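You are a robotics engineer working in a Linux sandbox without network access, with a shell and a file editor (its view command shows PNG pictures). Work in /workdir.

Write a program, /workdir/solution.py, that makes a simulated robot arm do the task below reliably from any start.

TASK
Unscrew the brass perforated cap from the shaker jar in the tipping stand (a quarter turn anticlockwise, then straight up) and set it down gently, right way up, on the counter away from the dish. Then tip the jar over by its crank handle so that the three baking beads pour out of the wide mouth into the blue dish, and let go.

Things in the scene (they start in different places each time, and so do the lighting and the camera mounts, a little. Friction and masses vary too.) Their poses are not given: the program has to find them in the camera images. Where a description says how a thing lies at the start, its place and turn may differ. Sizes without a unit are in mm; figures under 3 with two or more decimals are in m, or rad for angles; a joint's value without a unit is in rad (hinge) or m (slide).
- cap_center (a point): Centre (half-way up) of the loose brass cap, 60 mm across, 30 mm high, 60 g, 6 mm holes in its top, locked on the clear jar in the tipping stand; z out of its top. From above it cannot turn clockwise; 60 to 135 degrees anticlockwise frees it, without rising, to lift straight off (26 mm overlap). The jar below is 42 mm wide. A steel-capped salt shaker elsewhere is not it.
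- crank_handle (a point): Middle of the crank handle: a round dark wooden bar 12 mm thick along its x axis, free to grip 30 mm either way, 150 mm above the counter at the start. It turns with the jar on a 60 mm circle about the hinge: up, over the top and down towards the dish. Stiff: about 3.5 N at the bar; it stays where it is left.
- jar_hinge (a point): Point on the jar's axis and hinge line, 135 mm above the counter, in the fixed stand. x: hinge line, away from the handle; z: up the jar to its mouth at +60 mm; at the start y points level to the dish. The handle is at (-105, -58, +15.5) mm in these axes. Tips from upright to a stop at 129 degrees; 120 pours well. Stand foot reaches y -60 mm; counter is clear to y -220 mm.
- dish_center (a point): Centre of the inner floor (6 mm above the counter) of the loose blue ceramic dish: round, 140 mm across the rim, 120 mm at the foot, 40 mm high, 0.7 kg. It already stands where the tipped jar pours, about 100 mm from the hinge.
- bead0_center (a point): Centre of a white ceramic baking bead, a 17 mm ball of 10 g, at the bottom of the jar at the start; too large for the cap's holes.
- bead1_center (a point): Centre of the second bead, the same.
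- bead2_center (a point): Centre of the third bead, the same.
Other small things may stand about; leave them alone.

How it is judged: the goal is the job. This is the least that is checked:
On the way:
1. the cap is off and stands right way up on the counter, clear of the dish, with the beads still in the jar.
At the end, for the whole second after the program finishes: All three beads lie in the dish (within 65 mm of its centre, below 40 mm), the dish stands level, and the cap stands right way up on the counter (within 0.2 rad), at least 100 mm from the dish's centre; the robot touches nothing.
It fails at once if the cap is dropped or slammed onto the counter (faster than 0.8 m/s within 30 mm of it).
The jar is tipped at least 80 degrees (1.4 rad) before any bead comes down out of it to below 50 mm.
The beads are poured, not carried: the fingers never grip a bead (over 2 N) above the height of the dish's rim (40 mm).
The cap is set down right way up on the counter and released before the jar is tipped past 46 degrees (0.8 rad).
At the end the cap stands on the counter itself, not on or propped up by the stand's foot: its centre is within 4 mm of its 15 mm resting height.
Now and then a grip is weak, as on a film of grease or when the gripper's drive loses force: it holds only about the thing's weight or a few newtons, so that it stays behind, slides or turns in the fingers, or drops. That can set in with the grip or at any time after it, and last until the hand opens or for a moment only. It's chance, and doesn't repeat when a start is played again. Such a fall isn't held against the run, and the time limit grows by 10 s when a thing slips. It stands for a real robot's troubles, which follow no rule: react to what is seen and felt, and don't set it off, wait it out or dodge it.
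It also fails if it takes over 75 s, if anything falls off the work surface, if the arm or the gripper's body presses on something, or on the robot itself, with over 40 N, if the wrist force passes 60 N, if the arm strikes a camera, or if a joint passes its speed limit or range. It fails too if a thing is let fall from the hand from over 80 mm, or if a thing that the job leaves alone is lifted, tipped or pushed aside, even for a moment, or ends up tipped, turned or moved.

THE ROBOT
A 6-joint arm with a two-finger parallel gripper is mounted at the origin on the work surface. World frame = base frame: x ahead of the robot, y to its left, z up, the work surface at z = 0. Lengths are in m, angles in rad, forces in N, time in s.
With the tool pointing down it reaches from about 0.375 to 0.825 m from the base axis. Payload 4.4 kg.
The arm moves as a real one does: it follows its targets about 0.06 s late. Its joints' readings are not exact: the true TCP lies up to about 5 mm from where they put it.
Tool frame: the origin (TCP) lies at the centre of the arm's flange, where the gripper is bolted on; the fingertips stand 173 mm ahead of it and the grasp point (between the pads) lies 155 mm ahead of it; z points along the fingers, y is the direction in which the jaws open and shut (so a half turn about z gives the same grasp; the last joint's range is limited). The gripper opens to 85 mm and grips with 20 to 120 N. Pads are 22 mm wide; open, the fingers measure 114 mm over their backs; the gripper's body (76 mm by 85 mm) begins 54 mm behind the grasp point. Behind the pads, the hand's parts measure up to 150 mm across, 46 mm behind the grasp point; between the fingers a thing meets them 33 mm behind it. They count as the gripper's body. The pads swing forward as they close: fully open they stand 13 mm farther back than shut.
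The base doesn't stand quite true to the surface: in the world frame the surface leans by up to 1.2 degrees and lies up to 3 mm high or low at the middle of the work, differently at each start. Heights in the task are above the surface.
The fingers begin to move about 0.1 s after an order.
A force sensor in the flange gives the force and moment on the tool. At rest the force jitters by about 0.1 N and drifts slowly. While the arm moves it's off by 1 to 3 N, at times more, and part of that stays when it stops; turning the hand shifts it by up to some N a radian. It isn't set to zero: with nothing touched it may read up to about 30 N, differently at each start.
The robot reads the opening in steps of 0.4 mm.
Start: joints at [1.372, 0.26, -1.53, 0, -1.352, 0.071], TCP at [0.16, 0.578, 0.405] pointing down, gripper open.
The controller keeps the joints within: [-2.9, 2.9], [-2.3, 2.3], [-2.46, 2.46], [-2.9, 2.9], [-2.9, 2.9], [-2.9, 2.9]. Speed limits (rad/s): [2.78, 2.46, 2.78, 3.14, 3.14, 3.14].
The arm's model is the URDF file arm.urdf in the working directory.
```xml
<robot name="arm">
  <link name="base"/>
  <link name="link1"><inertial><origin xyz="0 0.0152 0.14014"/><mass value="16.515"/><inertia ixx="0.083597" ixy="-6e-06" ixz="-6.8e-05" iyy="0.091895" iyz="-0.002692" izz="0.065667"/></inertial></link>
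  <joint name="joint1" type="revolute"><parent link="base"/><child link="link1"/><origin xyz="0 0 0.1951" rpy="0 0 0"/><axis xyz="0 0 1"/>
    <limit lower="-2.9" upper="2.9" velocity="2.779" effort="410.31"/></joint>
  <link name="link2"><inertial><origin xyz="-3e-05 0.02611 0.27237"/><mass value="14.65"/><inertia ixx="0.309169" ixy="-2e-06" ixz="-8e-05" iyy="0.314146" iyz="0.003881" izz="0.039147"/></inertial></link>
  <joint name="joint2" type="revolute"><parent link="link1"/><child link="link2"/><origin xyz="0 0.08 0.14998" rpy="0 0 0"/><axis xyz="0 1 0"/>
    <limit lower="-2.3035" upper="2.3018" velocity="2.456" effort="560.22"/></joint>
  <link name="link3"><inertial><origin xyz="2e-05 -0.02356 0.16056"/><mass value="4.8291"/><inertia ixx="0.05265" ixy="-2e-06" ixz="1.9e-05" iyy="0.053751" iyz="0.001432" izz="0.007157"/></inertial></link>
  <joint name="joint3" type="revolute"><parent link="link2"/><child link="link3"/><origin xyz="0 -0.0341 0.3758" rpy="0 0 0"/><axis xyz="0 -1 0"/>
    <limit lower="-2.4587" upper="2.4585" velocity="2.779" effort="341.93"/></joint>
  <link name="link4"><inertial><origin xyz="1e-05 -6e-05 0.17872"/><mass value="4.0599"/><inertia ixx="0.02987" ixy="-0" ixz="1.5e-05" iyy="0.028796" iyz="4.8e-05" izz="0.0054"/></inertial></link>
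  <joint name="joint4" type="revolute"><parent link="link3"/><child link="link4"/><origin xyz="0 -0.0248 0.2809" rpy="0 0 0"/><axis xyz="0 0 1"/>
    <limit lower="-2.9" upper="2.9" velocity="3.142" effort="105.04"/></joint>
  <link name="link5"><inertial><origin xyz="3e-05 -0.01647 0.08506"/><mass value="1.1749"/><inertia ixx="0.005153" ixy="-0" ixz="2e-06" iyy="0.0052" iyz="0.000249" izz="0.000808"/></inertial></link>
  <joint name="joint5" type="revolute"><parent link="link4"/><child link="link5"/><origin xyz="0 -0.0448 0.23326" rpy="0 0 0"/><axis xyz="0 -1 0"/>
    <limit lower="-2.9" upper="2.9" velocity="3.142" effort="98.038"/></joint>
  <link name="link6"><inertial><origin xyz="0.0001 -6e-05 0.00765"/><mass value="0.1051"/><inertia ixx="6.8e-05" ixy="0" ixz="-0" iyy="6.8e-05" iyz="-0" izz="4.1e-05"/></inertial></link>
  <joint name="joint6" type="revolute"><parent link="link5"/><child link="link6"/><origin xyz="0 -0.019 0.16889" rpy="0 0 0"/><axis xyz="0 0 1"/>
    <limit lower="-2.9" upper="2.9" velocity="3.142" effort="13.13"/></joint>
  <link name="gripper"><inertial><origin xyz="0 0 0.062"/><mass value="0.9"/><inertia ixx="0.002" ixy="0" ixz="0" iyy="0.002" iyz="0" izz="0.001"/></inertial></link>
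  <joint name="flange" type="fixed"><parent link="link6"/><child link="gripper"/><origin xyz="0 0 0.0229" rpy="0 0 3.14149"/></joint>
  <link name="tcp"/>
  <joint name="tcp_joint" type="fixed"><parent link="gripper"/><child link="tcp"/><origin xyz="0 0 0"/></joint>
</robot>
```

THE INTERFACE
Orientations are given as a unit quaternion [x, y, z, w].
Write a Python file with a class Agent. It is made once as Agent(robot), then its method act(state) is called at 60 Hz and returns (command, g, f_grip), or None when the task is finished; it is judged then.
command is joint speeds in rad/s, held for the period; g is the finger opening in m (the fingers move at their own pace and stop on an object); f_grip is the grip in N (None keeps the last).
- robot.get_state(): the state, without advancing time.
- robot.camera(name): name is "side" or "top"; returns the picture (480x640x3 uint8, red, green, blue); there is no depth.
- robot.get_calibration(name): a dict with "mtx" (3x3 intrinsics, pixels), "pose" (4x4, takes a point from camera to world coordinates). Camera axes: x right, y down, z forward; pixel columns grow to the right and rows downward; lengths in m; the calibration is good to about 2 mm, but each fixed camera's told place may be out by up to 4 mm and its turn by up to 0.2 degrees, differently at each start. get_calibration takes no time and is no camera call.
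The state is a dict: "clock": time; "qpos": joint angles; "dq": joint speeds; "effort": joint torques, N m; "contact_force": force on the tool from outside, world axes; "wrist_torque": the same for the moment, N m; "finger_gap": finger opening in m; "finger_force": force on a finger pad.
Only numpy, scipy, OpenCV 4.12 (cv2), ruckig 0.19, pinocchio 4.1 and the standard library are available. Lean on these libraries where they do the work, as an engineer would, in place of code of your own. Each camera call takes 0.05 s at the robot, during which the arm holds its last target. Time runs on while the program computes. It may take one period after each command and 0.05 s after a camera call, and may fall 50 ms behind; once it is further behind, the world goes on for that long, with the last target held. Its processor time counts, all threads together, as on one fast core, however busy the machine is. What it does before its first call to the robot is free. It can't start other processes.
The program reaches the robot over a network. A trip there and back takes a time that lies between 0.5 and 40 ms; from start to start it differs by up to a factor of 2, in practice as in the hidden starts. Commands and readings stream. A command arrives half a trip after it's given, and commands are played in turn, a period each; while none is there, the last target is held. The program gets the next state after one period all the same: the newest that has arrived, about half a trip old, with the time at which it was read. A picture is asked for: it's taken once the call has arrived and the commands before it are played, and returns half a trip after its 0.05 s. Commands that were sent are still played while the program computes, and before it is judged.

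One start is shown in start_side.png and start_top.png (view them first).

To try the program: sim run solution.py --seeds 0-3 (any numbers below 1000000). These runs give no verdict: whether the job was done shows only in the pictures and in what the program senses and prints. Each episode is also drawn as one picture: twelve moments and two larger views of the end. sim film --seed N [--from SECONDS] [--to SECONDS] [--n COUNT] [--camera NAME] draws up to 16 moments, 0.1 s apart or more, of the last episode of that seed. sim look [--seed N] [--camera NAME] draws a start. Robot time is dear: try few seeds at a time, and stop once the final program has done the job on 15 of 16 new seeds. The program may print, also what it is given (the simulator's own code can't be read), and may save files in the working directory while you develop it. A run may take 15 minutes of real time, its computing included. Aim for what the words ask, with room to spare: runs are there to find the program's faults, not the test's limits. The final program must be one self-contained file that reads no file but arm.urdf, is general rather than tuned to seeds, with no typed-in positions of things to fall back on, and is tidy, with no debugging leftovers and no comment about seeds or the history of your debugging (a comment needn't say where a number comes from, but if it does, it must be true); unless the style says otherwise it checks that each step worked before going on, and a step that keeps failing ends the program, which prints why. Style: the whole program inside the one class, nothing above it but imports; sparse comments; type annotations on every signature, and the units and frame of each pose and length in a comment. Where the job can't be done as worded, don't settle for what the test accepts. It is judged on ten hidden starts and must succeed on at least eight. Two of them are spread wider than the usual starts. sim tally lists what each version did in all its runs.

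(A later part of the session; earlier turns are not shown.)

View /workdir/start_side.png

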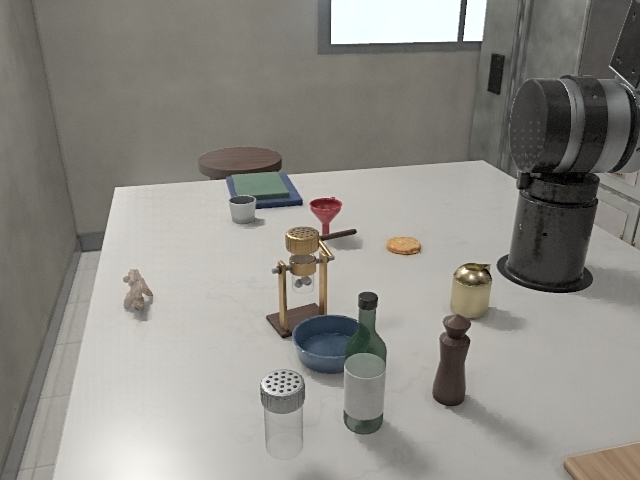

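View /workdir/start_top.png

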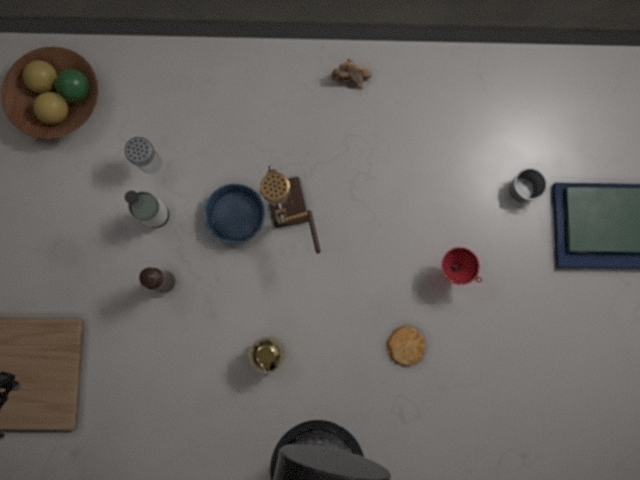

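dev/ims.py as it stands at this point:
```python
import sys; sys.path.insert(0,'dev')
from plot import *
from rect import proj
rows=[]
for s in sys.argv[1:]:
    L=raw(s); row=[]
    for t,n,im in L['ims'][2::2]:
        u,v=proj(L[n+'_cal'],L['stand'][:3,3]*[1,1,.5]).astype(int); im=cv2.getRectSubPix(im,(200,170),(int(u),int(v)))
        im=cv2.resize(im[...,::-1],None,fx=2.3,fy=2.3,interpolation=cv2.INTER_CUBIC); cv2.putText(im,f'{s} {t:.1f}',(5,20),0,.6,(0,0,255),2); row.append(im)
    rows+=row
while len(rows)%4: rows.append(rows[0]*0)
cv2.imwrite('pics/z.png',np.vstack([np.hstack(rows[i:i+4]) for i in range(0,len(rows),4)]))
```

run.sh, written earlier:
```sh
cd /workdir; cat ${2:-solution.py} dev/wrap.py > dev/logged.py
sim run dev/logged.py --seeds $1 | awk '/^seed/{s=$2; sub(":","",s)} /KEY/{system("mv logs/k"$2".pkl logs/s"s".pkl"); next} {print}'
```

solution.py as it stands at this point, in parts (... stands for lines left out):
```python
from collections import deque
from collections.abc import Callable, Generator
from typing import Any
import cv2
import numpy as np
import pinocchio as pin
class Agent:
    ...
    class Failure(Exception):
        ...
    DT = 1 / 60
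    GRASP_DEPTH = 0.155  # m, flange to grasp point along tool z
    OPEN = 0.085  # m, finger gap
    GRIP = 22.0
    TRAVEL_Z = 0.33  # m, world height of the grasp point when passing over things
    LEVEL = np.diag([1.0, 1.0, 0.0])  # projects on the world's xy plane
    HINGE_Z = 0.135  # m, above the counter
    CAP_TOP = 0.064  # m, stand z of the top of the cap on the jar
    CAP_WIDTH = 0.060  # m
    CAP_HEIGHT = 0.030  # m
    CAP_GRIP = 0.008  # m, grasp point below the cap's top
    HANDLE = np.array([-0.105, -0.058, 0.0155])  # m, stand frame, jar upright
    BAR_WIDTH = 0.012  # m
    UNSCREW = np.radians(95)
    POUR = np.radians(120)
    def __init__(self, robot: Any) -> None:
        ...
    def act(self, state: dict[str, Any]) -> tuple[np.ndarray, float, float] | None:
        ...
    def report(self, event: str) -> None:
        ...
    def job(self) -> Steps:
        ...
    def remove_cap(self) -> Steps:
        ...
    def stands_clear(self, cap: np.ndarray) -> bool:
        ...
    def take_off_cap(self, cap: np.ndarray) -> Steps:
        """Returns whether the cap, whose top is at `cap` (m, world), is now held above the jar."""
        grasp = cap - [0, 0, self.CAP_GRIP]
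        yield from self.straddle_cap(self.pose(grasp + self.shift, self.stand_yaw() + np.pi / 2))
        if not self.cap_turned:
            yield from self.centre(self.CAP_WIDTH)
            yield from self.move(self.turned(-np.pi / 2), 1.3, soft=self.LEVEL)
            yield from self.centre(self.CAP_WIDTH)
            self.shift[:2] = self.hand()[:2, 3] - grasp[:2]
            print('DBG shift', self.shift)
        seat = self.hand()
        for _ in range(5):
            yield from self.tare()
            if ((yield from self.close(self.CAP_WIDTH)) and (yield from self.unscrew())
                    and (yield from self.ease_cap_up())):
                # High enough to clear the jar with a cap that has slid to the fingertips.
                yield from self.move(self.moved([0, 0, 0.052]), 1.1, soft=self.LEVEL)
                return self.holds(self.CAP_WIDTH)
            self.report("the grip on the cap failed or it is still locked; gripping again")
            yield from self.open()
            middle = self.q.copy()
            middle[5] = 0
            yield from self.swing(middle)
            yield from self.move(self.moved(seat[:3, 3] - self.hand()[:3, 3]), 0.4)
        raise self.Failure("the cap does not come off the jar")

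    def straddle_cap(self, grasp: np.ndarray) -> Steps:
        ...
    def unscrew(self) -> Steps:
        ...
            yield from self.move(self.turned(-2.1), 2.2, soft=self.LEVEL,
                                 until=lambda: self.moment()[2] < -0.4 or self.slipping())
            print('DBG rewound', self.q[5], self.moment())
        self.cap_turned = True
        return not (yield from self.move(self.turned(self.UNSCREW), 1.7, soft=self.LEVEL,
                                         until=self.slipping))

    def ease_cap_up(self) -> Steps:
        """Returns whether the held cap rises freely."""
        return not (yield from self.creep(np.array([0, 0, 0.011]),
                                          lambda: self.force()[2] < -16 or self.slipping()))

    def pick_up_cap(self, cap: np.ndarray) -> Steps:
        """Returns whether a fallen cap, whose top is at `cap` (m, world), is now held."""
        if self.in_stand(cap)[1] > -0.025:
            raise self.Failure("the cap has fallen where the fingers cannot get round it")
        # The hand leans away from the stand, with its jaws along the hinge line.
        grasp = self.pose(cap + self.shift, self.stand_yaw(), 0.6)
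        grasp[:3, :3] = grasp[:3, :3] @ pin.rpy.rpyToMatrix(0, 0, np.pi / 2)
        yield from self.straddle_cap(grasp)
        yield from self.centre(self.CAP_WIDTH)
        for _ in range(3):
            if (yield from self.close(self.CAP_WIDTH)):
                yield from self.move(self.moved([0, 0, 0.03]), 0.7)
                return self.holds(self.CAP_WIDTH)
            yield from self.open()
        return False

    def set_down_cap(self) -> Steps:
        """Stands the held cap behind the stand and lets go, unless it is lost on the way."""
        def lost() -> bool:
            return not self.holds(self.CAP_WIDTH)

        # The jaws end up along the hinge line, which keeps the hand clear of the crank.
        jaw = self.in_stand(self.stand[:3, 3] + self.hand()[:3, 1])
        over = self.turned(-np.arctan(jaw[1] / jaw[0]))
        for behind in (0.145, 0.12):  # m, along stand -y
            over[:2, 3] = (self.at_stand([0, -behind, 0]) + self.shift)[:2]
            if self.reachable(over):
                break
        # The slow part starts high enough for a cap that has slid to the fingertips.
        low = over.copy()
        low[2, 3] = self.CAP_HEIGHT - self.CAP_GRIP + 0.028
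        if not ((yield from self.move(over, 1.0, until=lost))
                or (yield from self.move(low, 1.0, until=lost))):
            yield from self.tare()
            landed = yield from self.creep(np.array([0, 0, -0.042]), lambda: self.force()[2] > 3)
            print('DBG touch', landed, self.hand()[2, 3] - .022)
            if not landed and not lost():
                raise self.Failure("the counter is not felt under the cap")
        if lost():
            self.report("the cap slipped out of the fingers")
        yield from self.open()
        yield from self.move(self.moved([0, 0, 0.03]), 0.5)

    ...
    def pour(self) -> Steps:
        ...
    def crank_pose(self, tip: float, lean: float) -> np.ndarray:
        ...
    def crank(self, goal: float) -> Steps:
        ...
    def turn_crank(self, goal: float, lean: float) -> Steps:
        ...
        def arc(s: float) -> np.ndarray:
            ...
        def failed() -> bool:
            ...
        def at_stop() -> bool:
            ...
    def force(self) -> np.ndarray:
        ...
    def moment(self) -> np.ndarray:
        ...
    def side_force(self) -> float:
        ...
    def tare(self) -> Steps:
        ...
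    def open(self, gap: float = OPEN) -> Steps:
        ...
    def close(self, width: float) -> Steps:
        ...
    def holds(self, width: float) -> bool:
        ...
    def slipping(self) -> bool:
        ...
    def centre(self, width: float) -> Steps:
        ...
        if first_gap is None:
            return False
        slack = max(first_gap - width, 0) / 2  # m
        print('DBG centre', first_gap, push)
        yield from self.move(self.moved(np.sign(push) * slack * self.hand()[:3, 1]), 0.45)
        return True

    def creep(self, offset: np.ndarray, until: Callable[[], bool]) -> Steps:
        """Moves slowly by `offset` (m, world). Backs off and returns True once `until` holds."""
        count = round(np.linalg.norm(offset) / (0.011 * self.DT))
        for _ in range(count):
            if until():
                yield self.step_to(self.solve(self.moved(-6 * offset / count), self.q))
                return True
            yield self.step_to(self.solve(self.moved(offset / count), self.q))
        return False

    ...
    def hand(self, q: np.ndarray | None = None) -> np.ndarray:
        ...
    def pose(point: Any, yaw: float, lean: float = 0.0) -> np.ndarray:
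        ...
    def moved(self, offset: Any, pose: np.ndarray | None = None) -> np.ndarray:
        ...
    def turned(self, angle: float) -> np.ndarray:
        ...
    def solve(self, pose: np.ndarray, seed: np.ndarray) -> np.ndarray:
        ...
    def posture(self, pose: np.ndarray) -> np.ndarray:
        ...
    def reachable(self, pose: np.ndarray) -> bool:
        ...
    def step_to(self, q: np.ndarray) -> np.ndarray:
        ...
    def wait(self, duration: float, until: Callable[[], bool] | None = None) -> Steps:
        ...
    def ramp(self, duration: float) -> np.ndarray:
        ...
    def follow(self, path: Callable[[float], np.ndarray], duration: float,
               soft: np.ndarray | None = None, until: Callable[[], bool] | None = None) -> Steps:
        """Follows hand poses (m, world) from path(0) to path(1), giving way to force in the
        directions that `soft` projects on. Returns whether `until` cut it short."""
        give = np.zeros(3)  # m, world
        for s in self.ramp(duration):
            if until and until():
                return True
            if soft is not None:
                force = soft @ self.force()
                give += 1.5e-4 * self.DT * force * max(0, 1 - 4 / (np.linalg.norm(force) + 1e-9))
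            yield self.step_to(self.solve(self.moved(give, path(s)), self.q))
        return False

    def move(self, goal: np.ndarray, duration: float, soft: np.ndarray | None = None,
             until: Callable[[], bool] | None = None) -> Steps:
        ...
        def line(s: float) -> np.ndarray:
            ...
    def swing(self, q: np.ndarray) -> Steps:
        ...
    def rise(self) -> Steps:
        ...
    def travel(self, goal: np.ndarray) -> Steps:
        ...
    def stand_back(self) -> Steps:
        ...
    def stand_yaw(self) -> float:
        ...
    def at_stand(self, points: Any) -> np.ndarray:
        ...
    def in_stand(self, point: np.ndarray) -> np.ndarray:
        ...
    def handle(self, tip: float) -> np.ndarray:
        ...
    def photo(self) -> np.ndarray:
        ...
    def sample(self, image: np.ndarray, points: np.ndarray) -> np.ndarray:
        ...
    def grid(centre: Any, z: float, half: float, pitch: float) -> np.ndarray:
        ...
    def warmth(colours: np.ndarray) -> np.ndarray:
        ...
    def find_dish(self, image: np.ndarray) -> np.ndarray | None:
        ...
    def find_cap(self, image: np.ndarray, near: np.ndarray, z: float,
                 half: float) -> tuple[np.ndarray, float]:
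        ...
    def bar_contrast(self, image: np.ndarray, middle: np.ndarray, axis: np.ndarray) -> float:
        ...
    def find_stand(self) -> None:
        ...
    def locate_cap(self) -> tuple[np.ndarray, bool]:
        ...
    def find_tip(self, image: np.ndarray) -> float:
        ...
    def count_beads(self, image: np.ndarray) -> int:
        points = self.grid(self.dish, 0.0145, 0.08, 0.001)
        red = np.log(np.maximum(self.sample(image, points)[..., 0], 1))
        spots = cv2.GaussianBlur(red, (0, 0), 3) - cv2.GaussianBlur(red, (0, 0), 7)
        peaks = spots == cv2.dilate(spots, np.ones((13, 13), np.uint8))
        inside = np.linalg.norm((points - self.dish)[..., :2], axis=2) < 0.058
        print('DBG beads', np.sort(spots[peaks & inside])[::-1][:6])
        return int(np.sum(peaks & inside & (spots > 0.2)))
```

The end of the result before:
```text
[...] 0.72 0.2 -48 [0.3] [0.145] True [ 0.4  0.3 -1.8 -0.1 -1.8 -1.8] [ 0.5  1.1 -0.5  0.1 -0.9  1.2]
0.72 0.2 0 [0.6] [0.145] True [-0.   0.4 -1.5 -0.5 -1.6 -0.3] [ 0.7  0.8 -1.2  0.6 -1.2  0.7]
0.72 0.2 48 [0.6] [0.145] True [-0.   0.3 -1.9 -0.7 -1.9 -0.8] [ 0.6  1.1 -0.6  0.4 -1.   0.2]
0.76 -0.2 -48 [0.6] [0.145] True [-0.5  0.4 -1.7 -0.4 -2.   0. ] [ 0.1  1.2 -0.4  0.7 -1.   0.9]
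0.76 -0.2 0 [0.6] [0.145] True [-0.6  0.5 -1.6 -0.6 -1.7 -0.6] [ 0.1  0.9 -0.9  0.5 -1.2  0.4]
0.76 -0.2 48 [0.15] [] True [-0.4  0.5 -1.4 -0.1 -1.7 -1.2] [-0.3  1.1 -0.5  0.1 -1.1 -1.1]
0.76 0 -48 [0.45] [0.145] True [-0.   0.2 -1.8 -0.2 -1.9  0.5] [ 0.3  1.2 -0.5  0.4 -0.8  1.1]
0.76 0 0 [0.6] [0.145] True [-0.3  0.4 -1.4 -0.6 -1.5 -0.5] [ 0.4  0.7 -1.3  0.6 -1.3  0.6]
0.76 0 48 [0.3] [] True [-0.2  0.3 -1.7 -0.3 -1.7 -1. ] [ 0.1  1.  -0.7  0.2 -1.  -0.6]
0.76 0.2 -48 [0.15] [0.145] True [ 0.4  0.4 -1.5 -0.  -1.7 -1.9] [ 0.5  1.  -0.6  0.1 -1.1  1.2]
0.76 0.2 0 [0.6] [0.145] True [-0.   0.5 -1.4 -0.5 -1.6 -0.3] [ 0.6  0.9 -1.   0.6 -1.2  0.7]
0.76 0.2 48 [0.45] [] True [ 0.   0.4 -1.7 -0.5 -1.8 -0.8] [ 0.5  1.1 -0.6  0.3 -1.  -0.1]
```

```bash
cd /workdir; python3 - <<'E'
s=open('solution.py').read()
s=s.replace('''        seat = self.hand()
        for _ in range(5):
''','''        seat = self.hand()[:3, 3]  # m, world
        for _ in range(5):
            if self.cap_turned:
                yield from self.swing(np.r_[self.q[:5], 0])  # room to turn either way
''').replace('''            middle = self.q.copy()
            middle[5] = 0
            yield from self.swing(middle)
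            yield from self.move(self.moved(seat[:3, 3] - self''','''            yield from self.move(self.moved(seat - self''')
s=s.replace('''        over = self.turned(-np.arctan(jaw[1] / jaw[0]))
        for behind in (0.145, 0.12):  # m, along stand -y
            over[:2, 3] = (self.at_stand([0, -behind, 0]) + self.shift)[:2]
''','''        turn = -np.arctan(jaw[1] / jaw[0])
        if abs(self.q[5] - turn) > 2.4:
            turn -= np.sign(turn) * np.pi
        over = self.turned(turn)
        for spot in ([0, -0.145, 0], [0, -0.125, 0], [-0.05, -0.125, 0]):  # m, stand frame
            over[:2, 3] = (self.at_stand(spot) + self.shift)[:2]
''').replace("self.move(over, 1.0, until","self.move(over, max(1.0, abs(turn)), until")
open('solution.py','w').write(s)
E
time bash dev/run.sh 1-4
```

```text
seed 1: ran (46.56 s, 0.72 s of it while the program computed)
  peaks (forces smoothed over 0.04 s; joint_speed as a share of its limit): {'wrist_N': 25.06, 'joint_speed': 0.71}
  printed:
    DBG stand [0.618  0.0255 0.135 ] 27.099580865243034 0.9475553631782532 0.8905655145645142
    DBG centre 0.061533 0.972659974790823
    DBG centre 0.080496 -0.8671431599115837
    DBG shift [ 0.004  -0.0095  0.    ]
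    13.3 s: the grip on the cap failed or it is still locked; gripping again.
    DBG rewound 1.847696542144566 [-0.2216  0.2666 -0.5412]
    DBG touch True -6.079943582316255e-05
    DBG cap [-0.0398  0.0035  0.064 ] 0.2544000744819641 [ 0.0005 -0.1418 -0.105 ] 0.902253270149231
    29.7 s: the cap stands on the counter.
    DBG bar 1.1176049709320068
    DBG tip 0.0
    DBG lean 0.6
    DBG centre 0.012771 -2.379651481657887
    DBG handle off [-0.0001  0.0003  0.0002]
    DBG bar 1.0257222652435303
    DBG beads [0.4754 0.467  0.467  0.0986 0.0949 0.0938]
    45.1 s: the jar is tipped 119 degrees; 3 beads lie in the dish.
seed 2: ran (40.17 s, 0.69 s of it while the program computed)
  peaks (forces smoothed over 0.04 s; joint_speed as a share of its limit): {'wrist_N': 27.15, 'joint_speed': 0.71}
  printed:
    DBG stand [ 0.62   -0.0885  0.135 ] -19.531012680897746 0.941582202911377 0.6556045413017273
    DBG centre 0.067338 -1.9360595478713556
    DBG centre 0.070047 0.9426864704724977
    DBG shift [-0.0051 -0.0035  0.    ]
    DBG touch True -0.003178576424173636
    DBG cap [-0.042  -0.0011  0.064 ] 0.2591012120246887 [ 0.0002 -0.1442 -0.105 ] 0.9259898066520691
    23.5 s: the cap stands on the counter.
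    DBG bar 0.6573478579521179
    DBG tip 0.0
    DBG lean 0.6
    DBG centre 0.012384 -1.80450568589244
    DBG handle off [0.0001 0.0001 0.0001]
    DBG bar 0.6330972909927368
    DBG beads [0.6138 0.6024 0.4973 0.1308 0.1148 0.1145]
    38.7 s: the jar is tipped 121 degrees; 3 beads lie in the dish.
seed 3: ran (40.26 s, 0.56 s of it while the program computed)
  peaks (forces smoothed over 0.04 s; joint_speed as a share of its limit): {'wrist_N': 25.14, 'joint_speed': 0.71}
  printed:
    DBG stand [ 0.6395 -0.07    0.135 ] 13.865707802773837 0.903634786605835 0.6219472289085388
    DBG centre 0.061146 1.065958774434977
    DBG centre 0.061146 -1.5968440382130584
    DBG shift [0.0004 0.0007 0.    ]
    DBG touch True 0.001589835268936017
    DBG cap [-0.0415  0.0236  0.064 ] 0.28540048003196716 [ 0.0012 -0.1455 -0.105 ] 0.9143773317337036
    23.7 s: the cap stands on the counter.
    DBG bar 0.6182152628898621
    DBG tip 0.0
    DBG lean 0.6
    DBG centre 0.013932 6.056219828976496
    DBG handle off [ 0.0002 -0.0008 -0.0005]
    DBG bar 0.5755367279052734
    DBG beads [0.4958 0.4678 0.4494 0.1849 0.134  0.1113]
    38.8 s: the jar is tipped 117 degrees; 3 beads lie in the dish.
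seed 4: ran (39.88 s, 0.65 s of it while the program computed)
  peaks (forces smoothed over 0.04 s; joint_speed as a share of its limit): {'wrist_N': 28.25, 'joint_speed': 0.71}
  printed:
    DBG stand [ 0.598  -0.0465  0.135 ] -35.061163922641256 0.8974305987358093 0.9036745429039001
    DBG centre 0.067338 4.050290463289429
    DBG centre 0.061919999999999996 -0.8745999510765275
    DBG shift [ 0.0036 -0.0013  0.    ]
    DBG touch True 0.0014066006745695123
    DBG cap [-0.0003 -0.0344  0.064 ] 0.30250465869903564 [-0.0006 -0.1471 -0.105 ] 0.9293369054794312
    23.3 s: the cap stands on the counter.
    DBG bar 0.9155681133270264
    DBG tip 0.0
    DBG lean 0.6
    DBG centre 0.018576 -2.580966907668217
    DBG handle off [0.0016 0.0022 0.0019]
    DBG bar 0.6381683945655823
    DBG beads [0.4885 0.4341 0.393  0.2071 0.1793 0.1738]
    38.4 s: the jar is tipped 127 degrees; 4 beads lie in the dish.
seed 1 drawn, picture: /workdir/pics/film_24_1.png
seed 2 drawn, picture: /workdir/pics/film_24_2.png
seed 3 drawn, picture: /workdir/pics/film_24_3.png
seed 4 drawn, picture: /workdir/pics/film_24_4.png
4 run

real	0m53.285s
user	0m0.067s
sys	0m0.012s
```

```bash
cd /workdir; python3 dev/ims.py 1 2 3 4; python3 dev/plot.py 1
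```

View /workdir/pics/z.png

View /workdir/pics/plot.png

```text
0.0 remove_cap/take_off_cap/straddle_cap/travel/rise/move/follow | 21.5 remove_cap/set_down_cap/move/follow | 27.2 remove_cap/stand_back/rise/move/follow | 29.7 pour/crank/travel/swing | 43.6 pour/stand_back/rise/move/follow | 45.1
```

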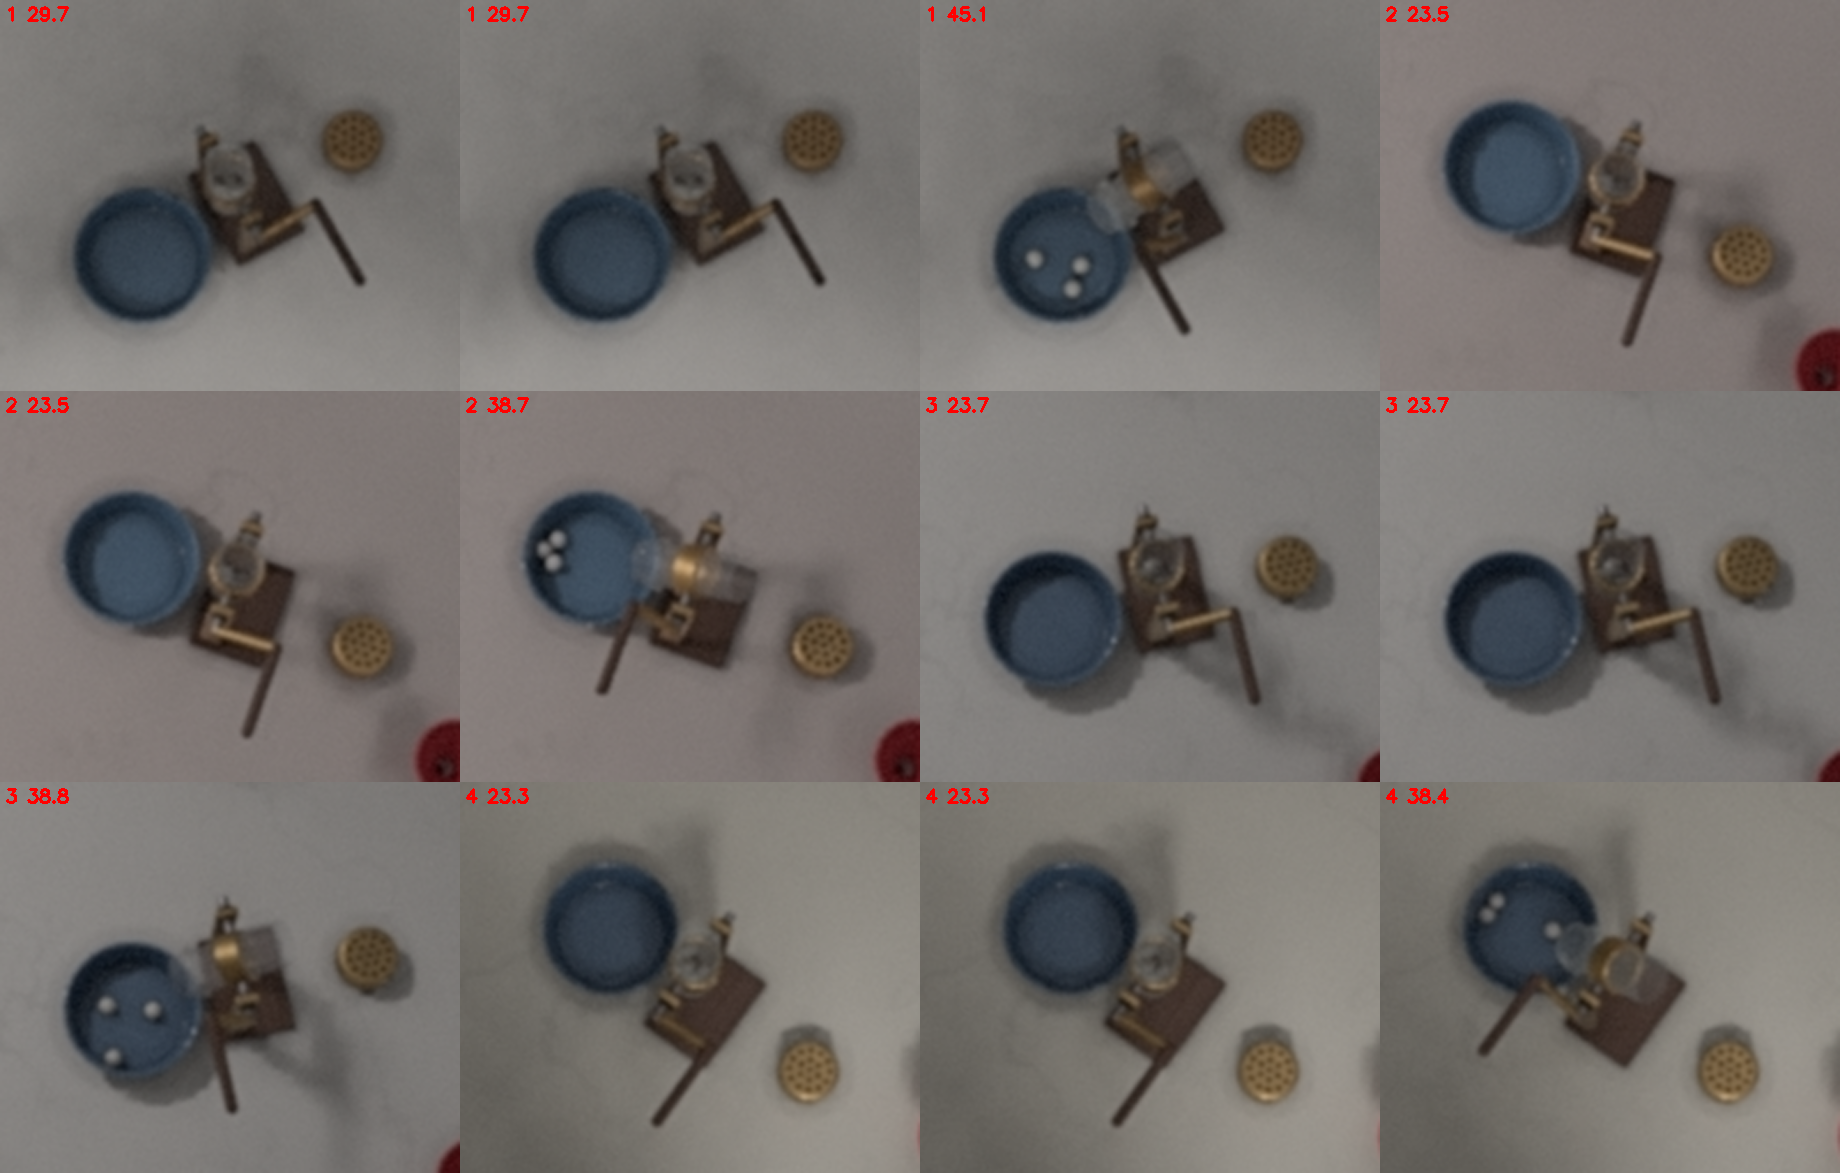

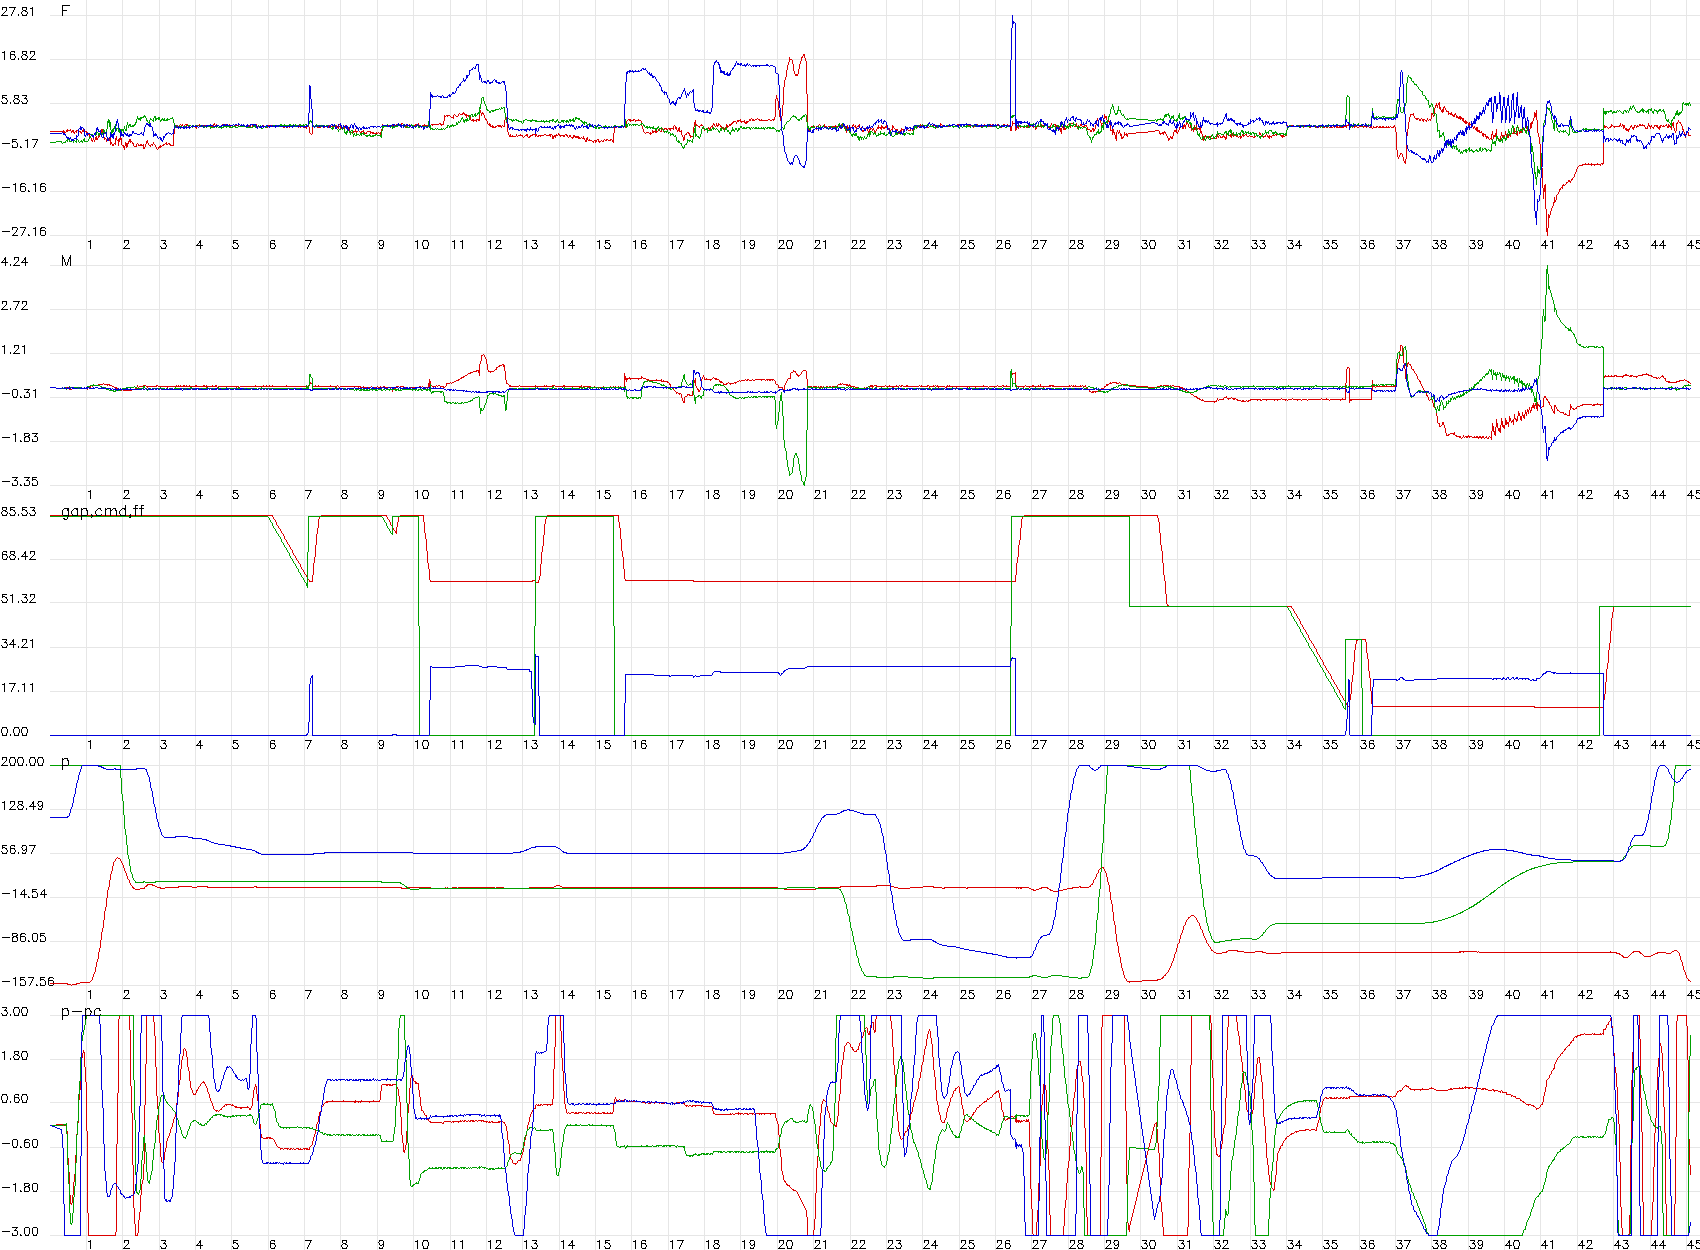

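```bash
cd /workdir; python3 - <<'E'
s=open('solution.py').read()
def rep(a,b):
    global s
    assert s.count(a)==1,a
    s=s.replace(a,b)
rep("spots > 0.2","spots > 0.28")
a=s.index("    def creep("); b=s.index("    # Motion")
s=s[:a]+'''    def give(self, soft: np.ndarray | None) -> np.ndarray:
        """One period's yielding to force (m, world), in the directions `soft` projects on."""
        force = np.zeros(3) if soft is None else soft @ self.force()
        return 1.5e-4 * self.DT * force * (1 - 5 / max(np.linalg.norm(force), 5))

    def creep(self, offset: np.ndarray, until: Callable[[], bool], speed: float = 0.011,
              soft: np.ndarray | None = None) -> Steps:
        """Moves by `offset` (m, world) at `speed` (m/s). Backs off and returns True as soon
        as `until` holds."""
        count = round(np.linalg.norm(offset) / (speed * self.DT))
        for _ in range(count):
            if until():
                back = -0.0015 * offset / np.linalg.norm(offset)  # m, world
                yield self.step_to(self.solve(self.moved(back), self.q))
                return True
            yield self.step_to(self.solve(self.moved(offset / count + self.give(soft)), self.q))
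        return False

'''+s[b:]
rep('''            if soft is not None:
                force = soft @ self.force()
                give += 1.5e-4 * self.DT * force * max(0, 1 - 5 / (np.linalg.norm(force) + 1e-9))
''','''            give += self.give(soft)
''')
a=s.index("    def ease_cap_up("); b=s.index("    def pick_up_cap")
s=s[:a]+'''    def ease_cap_up(self) -> Steps:
        """Returns whether the held cap rises freely; if not, it is put back on its seat."""
        seat = self.hand()[:3, 3]  # m, world
        if not (yield from self.creep(np.array([0, 0, 0.011]), soft=self.LEVEL,
                                      until=lambda: self.force()[2] < -20 or self.slipping())):
            return True
        yield from self.creep(seat - self.hand()[:3, 3], lambda: self.force()[2] > 4)
        return False

'''+s[b:]
rep("np.array([0, 0, -0.042]), lambda: self.force()[2] > 3)","np.array([0, 0, -0.042]), speed=0.008,\n                                           until=lambda: self.force()[2] > 3 or lost())")
rep("            if not landed and not lost():","            if not landed:")
rep("            yield from self.open()\n            yield from self.move(self.moved(seat - self.hand()[:3, 3]), 0.4)","            yield from self.open()\n            yield from self.move(self.moved(seat - self.hand()[:3, 3]), 0.3)")
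open('solution.py','w').write(s)
E
# A: cap left by the foot, then on the foot. B: turn cut short + cap left behind + crank abandoned half way
cat solution.py > dev/expA.py; cat >> dev/expA.py <<'E'

class Agent(Agent):
    n=0
    def at_stand(self,p):
        if list(p)==[0,-0.145,0]:
            self.n+=1
            if self.n==1: p=[0.01,-0.088,0]
            if self.n==2: p=[0.0,-0.045,0]
        return super().at_stand(p)
E
cat solution.py > dev/expB.py; cat >> dev/expB.py <<'E'

class Agent(Agent):
    k=0; c=0
    def unscrew(self):
        self.k+=1; self.UNSCREW=np.radians(35 if self.k==1 else 95)
        return (yield from super().unscrew())
    def ease_cap_up(self):
        if self.k==2:
            yield from self.open(); return True
        return (yield from super().ease_cap_up())
    def crank(self,goal):
        self.c+=1
        yield from super().crank(1.0 if self.c==1 else goal)
E
bash dev/run.sh 5 dev/expA.py; bash dev/run.sh 6 dev/expB.py; python3 dev/ims.py 5 6
```

View /workdir/pics/z.png

```text
seed 5: ran (74.28 s, 1.48 s of it while the program computed)
  peaks (forces smoothed over 0.04 s; joint_speed as a share of its limit): {'wrist_N': 36.71, 'joint_speed': 0.71}
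  printed:
    DBG stand [0.5785 0.1205 0.135 ] -0.6335393365701942 0.9021868705749512 0.9448769688606262
    DBG centre 0.063855 0.9045757533212455
    DBG centre 0.06579 4.561806211169861
    DBG shift [ 0.0022 -0.0031  0.    ]
    DBG touch True -0.0006329646711596207
    DBG cap [-0.0594 -0.0547  0.064 ] 0.3715580999851227 [ 0.01   -0.0899 -0.105 ] 0.8768694400787354
    24.3 s: the cap is not clear of the stand.
    DBG centre 0.063081 1.7427088247277527
    DBG touch True 0.022300326639259176
    DBG cap [-0.0314 -0.0524  0.064 ] 0.36430609226226807 [ 0.0015 -0.044  -0.105 ] 0.8300063610076904
    39.9 s: the cap is not clear of the stand.
    DBG centre 0.061919999999999996 -5.532888340314095
    DBG touch True -0.0026333594016556897
    DBG cap [-0.0388 -0.0174  0.064 ] 0.28563356399536133 [-0.0004 -0.145  -0.105 ] 0.9058948755264282
    58.8 s: the cap stands on the counter.
    DBG bar 0.8722267150878906
    DBG tip 37.0
    DBG lean 0.6
    DBG centre 0.015092999999999999 -4.62398680275646
    DBG handle off [0.     0.0015 0.0004]
    DBG bar 0.8427630662918091
    DBG beads [0.5325 0.5137 0.4453 0.1659 0.1286 0.111 ]
    72.8 s: the jar is tipped 123 degrees; 3 beads lie in the dish.
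seed 5 drawn, picture: /workdir/pics/film_25_5.png
1 run
seed 6: ran (79.51 s, 1.48 s of it while the program computed)
  peaks (forces smoothed over 0.04 s; joint_speed as a share of its limit): {'wrist_N': 43.97, 'joint_speed': 0.71}
  printed:
    DBG stand [0.705  0.0555 0.135 ] 19.685706144224792 0.9381298422813416 0.6344681978225708
    DBG centre 0.063081 2.087779729719029
    DBG centre 0.06462899999999999 4.043037386659683
    DBG shift [ 0.0021 -0.0017  0.    ]
    DBG cap [-0.0021  0.0061  0.064 ] 0.8733008503913879 [ 0.0455 -0.0035 -0.105 ] 0.5497265458106995
    17.3 s: the cap is still on the jar.
    DBG rewound 0.7847629187516514 [-0.9838  0.2596 -0.9297]
    DBG cap [-0.0014  0.0079  0.064 ] 0.9453232884407043 [ 0.0452 -0.0013 -0.105 ] 0.6181846857070923
    30.6 s: the cap is still on the jar.
    DBG rewound 1.6351194698767546 [ 2.0183 -0.0463 -0.6741]
    DBG touch True -0.0008997739605987667
    DBG cap [-0.0597 -0.0275  0.064 ] 0.3082476556301117 [ 0.0006 -0.1468 -0.105 ] 0.8803635835647583
    53.1 s: the cap stands on the counter.
    DBG bar 0.6325404644012451
    DBG tip 5.0
    DBG lean 0.6
    DBG centre 0.025928999999999997 -1.7733229573273401
    DBG handle off [-0.0019  0.0054  0.0039]
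    DBG bar 0.44271424412727356
    DBG beads [0.0643 0.0601 0.049  0.0461 0.0384 0.0368]
    66.0 s: the jar is tipped 63 degrees; 0 beads lie in the dish.
    DBG lean 0.6
    DBG centre 0.011996999999999999 -0.1062979967819611
    DBG handle off [-0. -0.  0.]
    DBG bar 0.7022413015365601
    DBG beads [0.4198 0.3925 0.3586 0.1277 0.085  0.0621]
    78.0 s: the jar is tipped 117 degrees; 3 beads lie in the dish.
seed 6 drawn, picture: /workdir/pics/film_26_6.png
1 run
```

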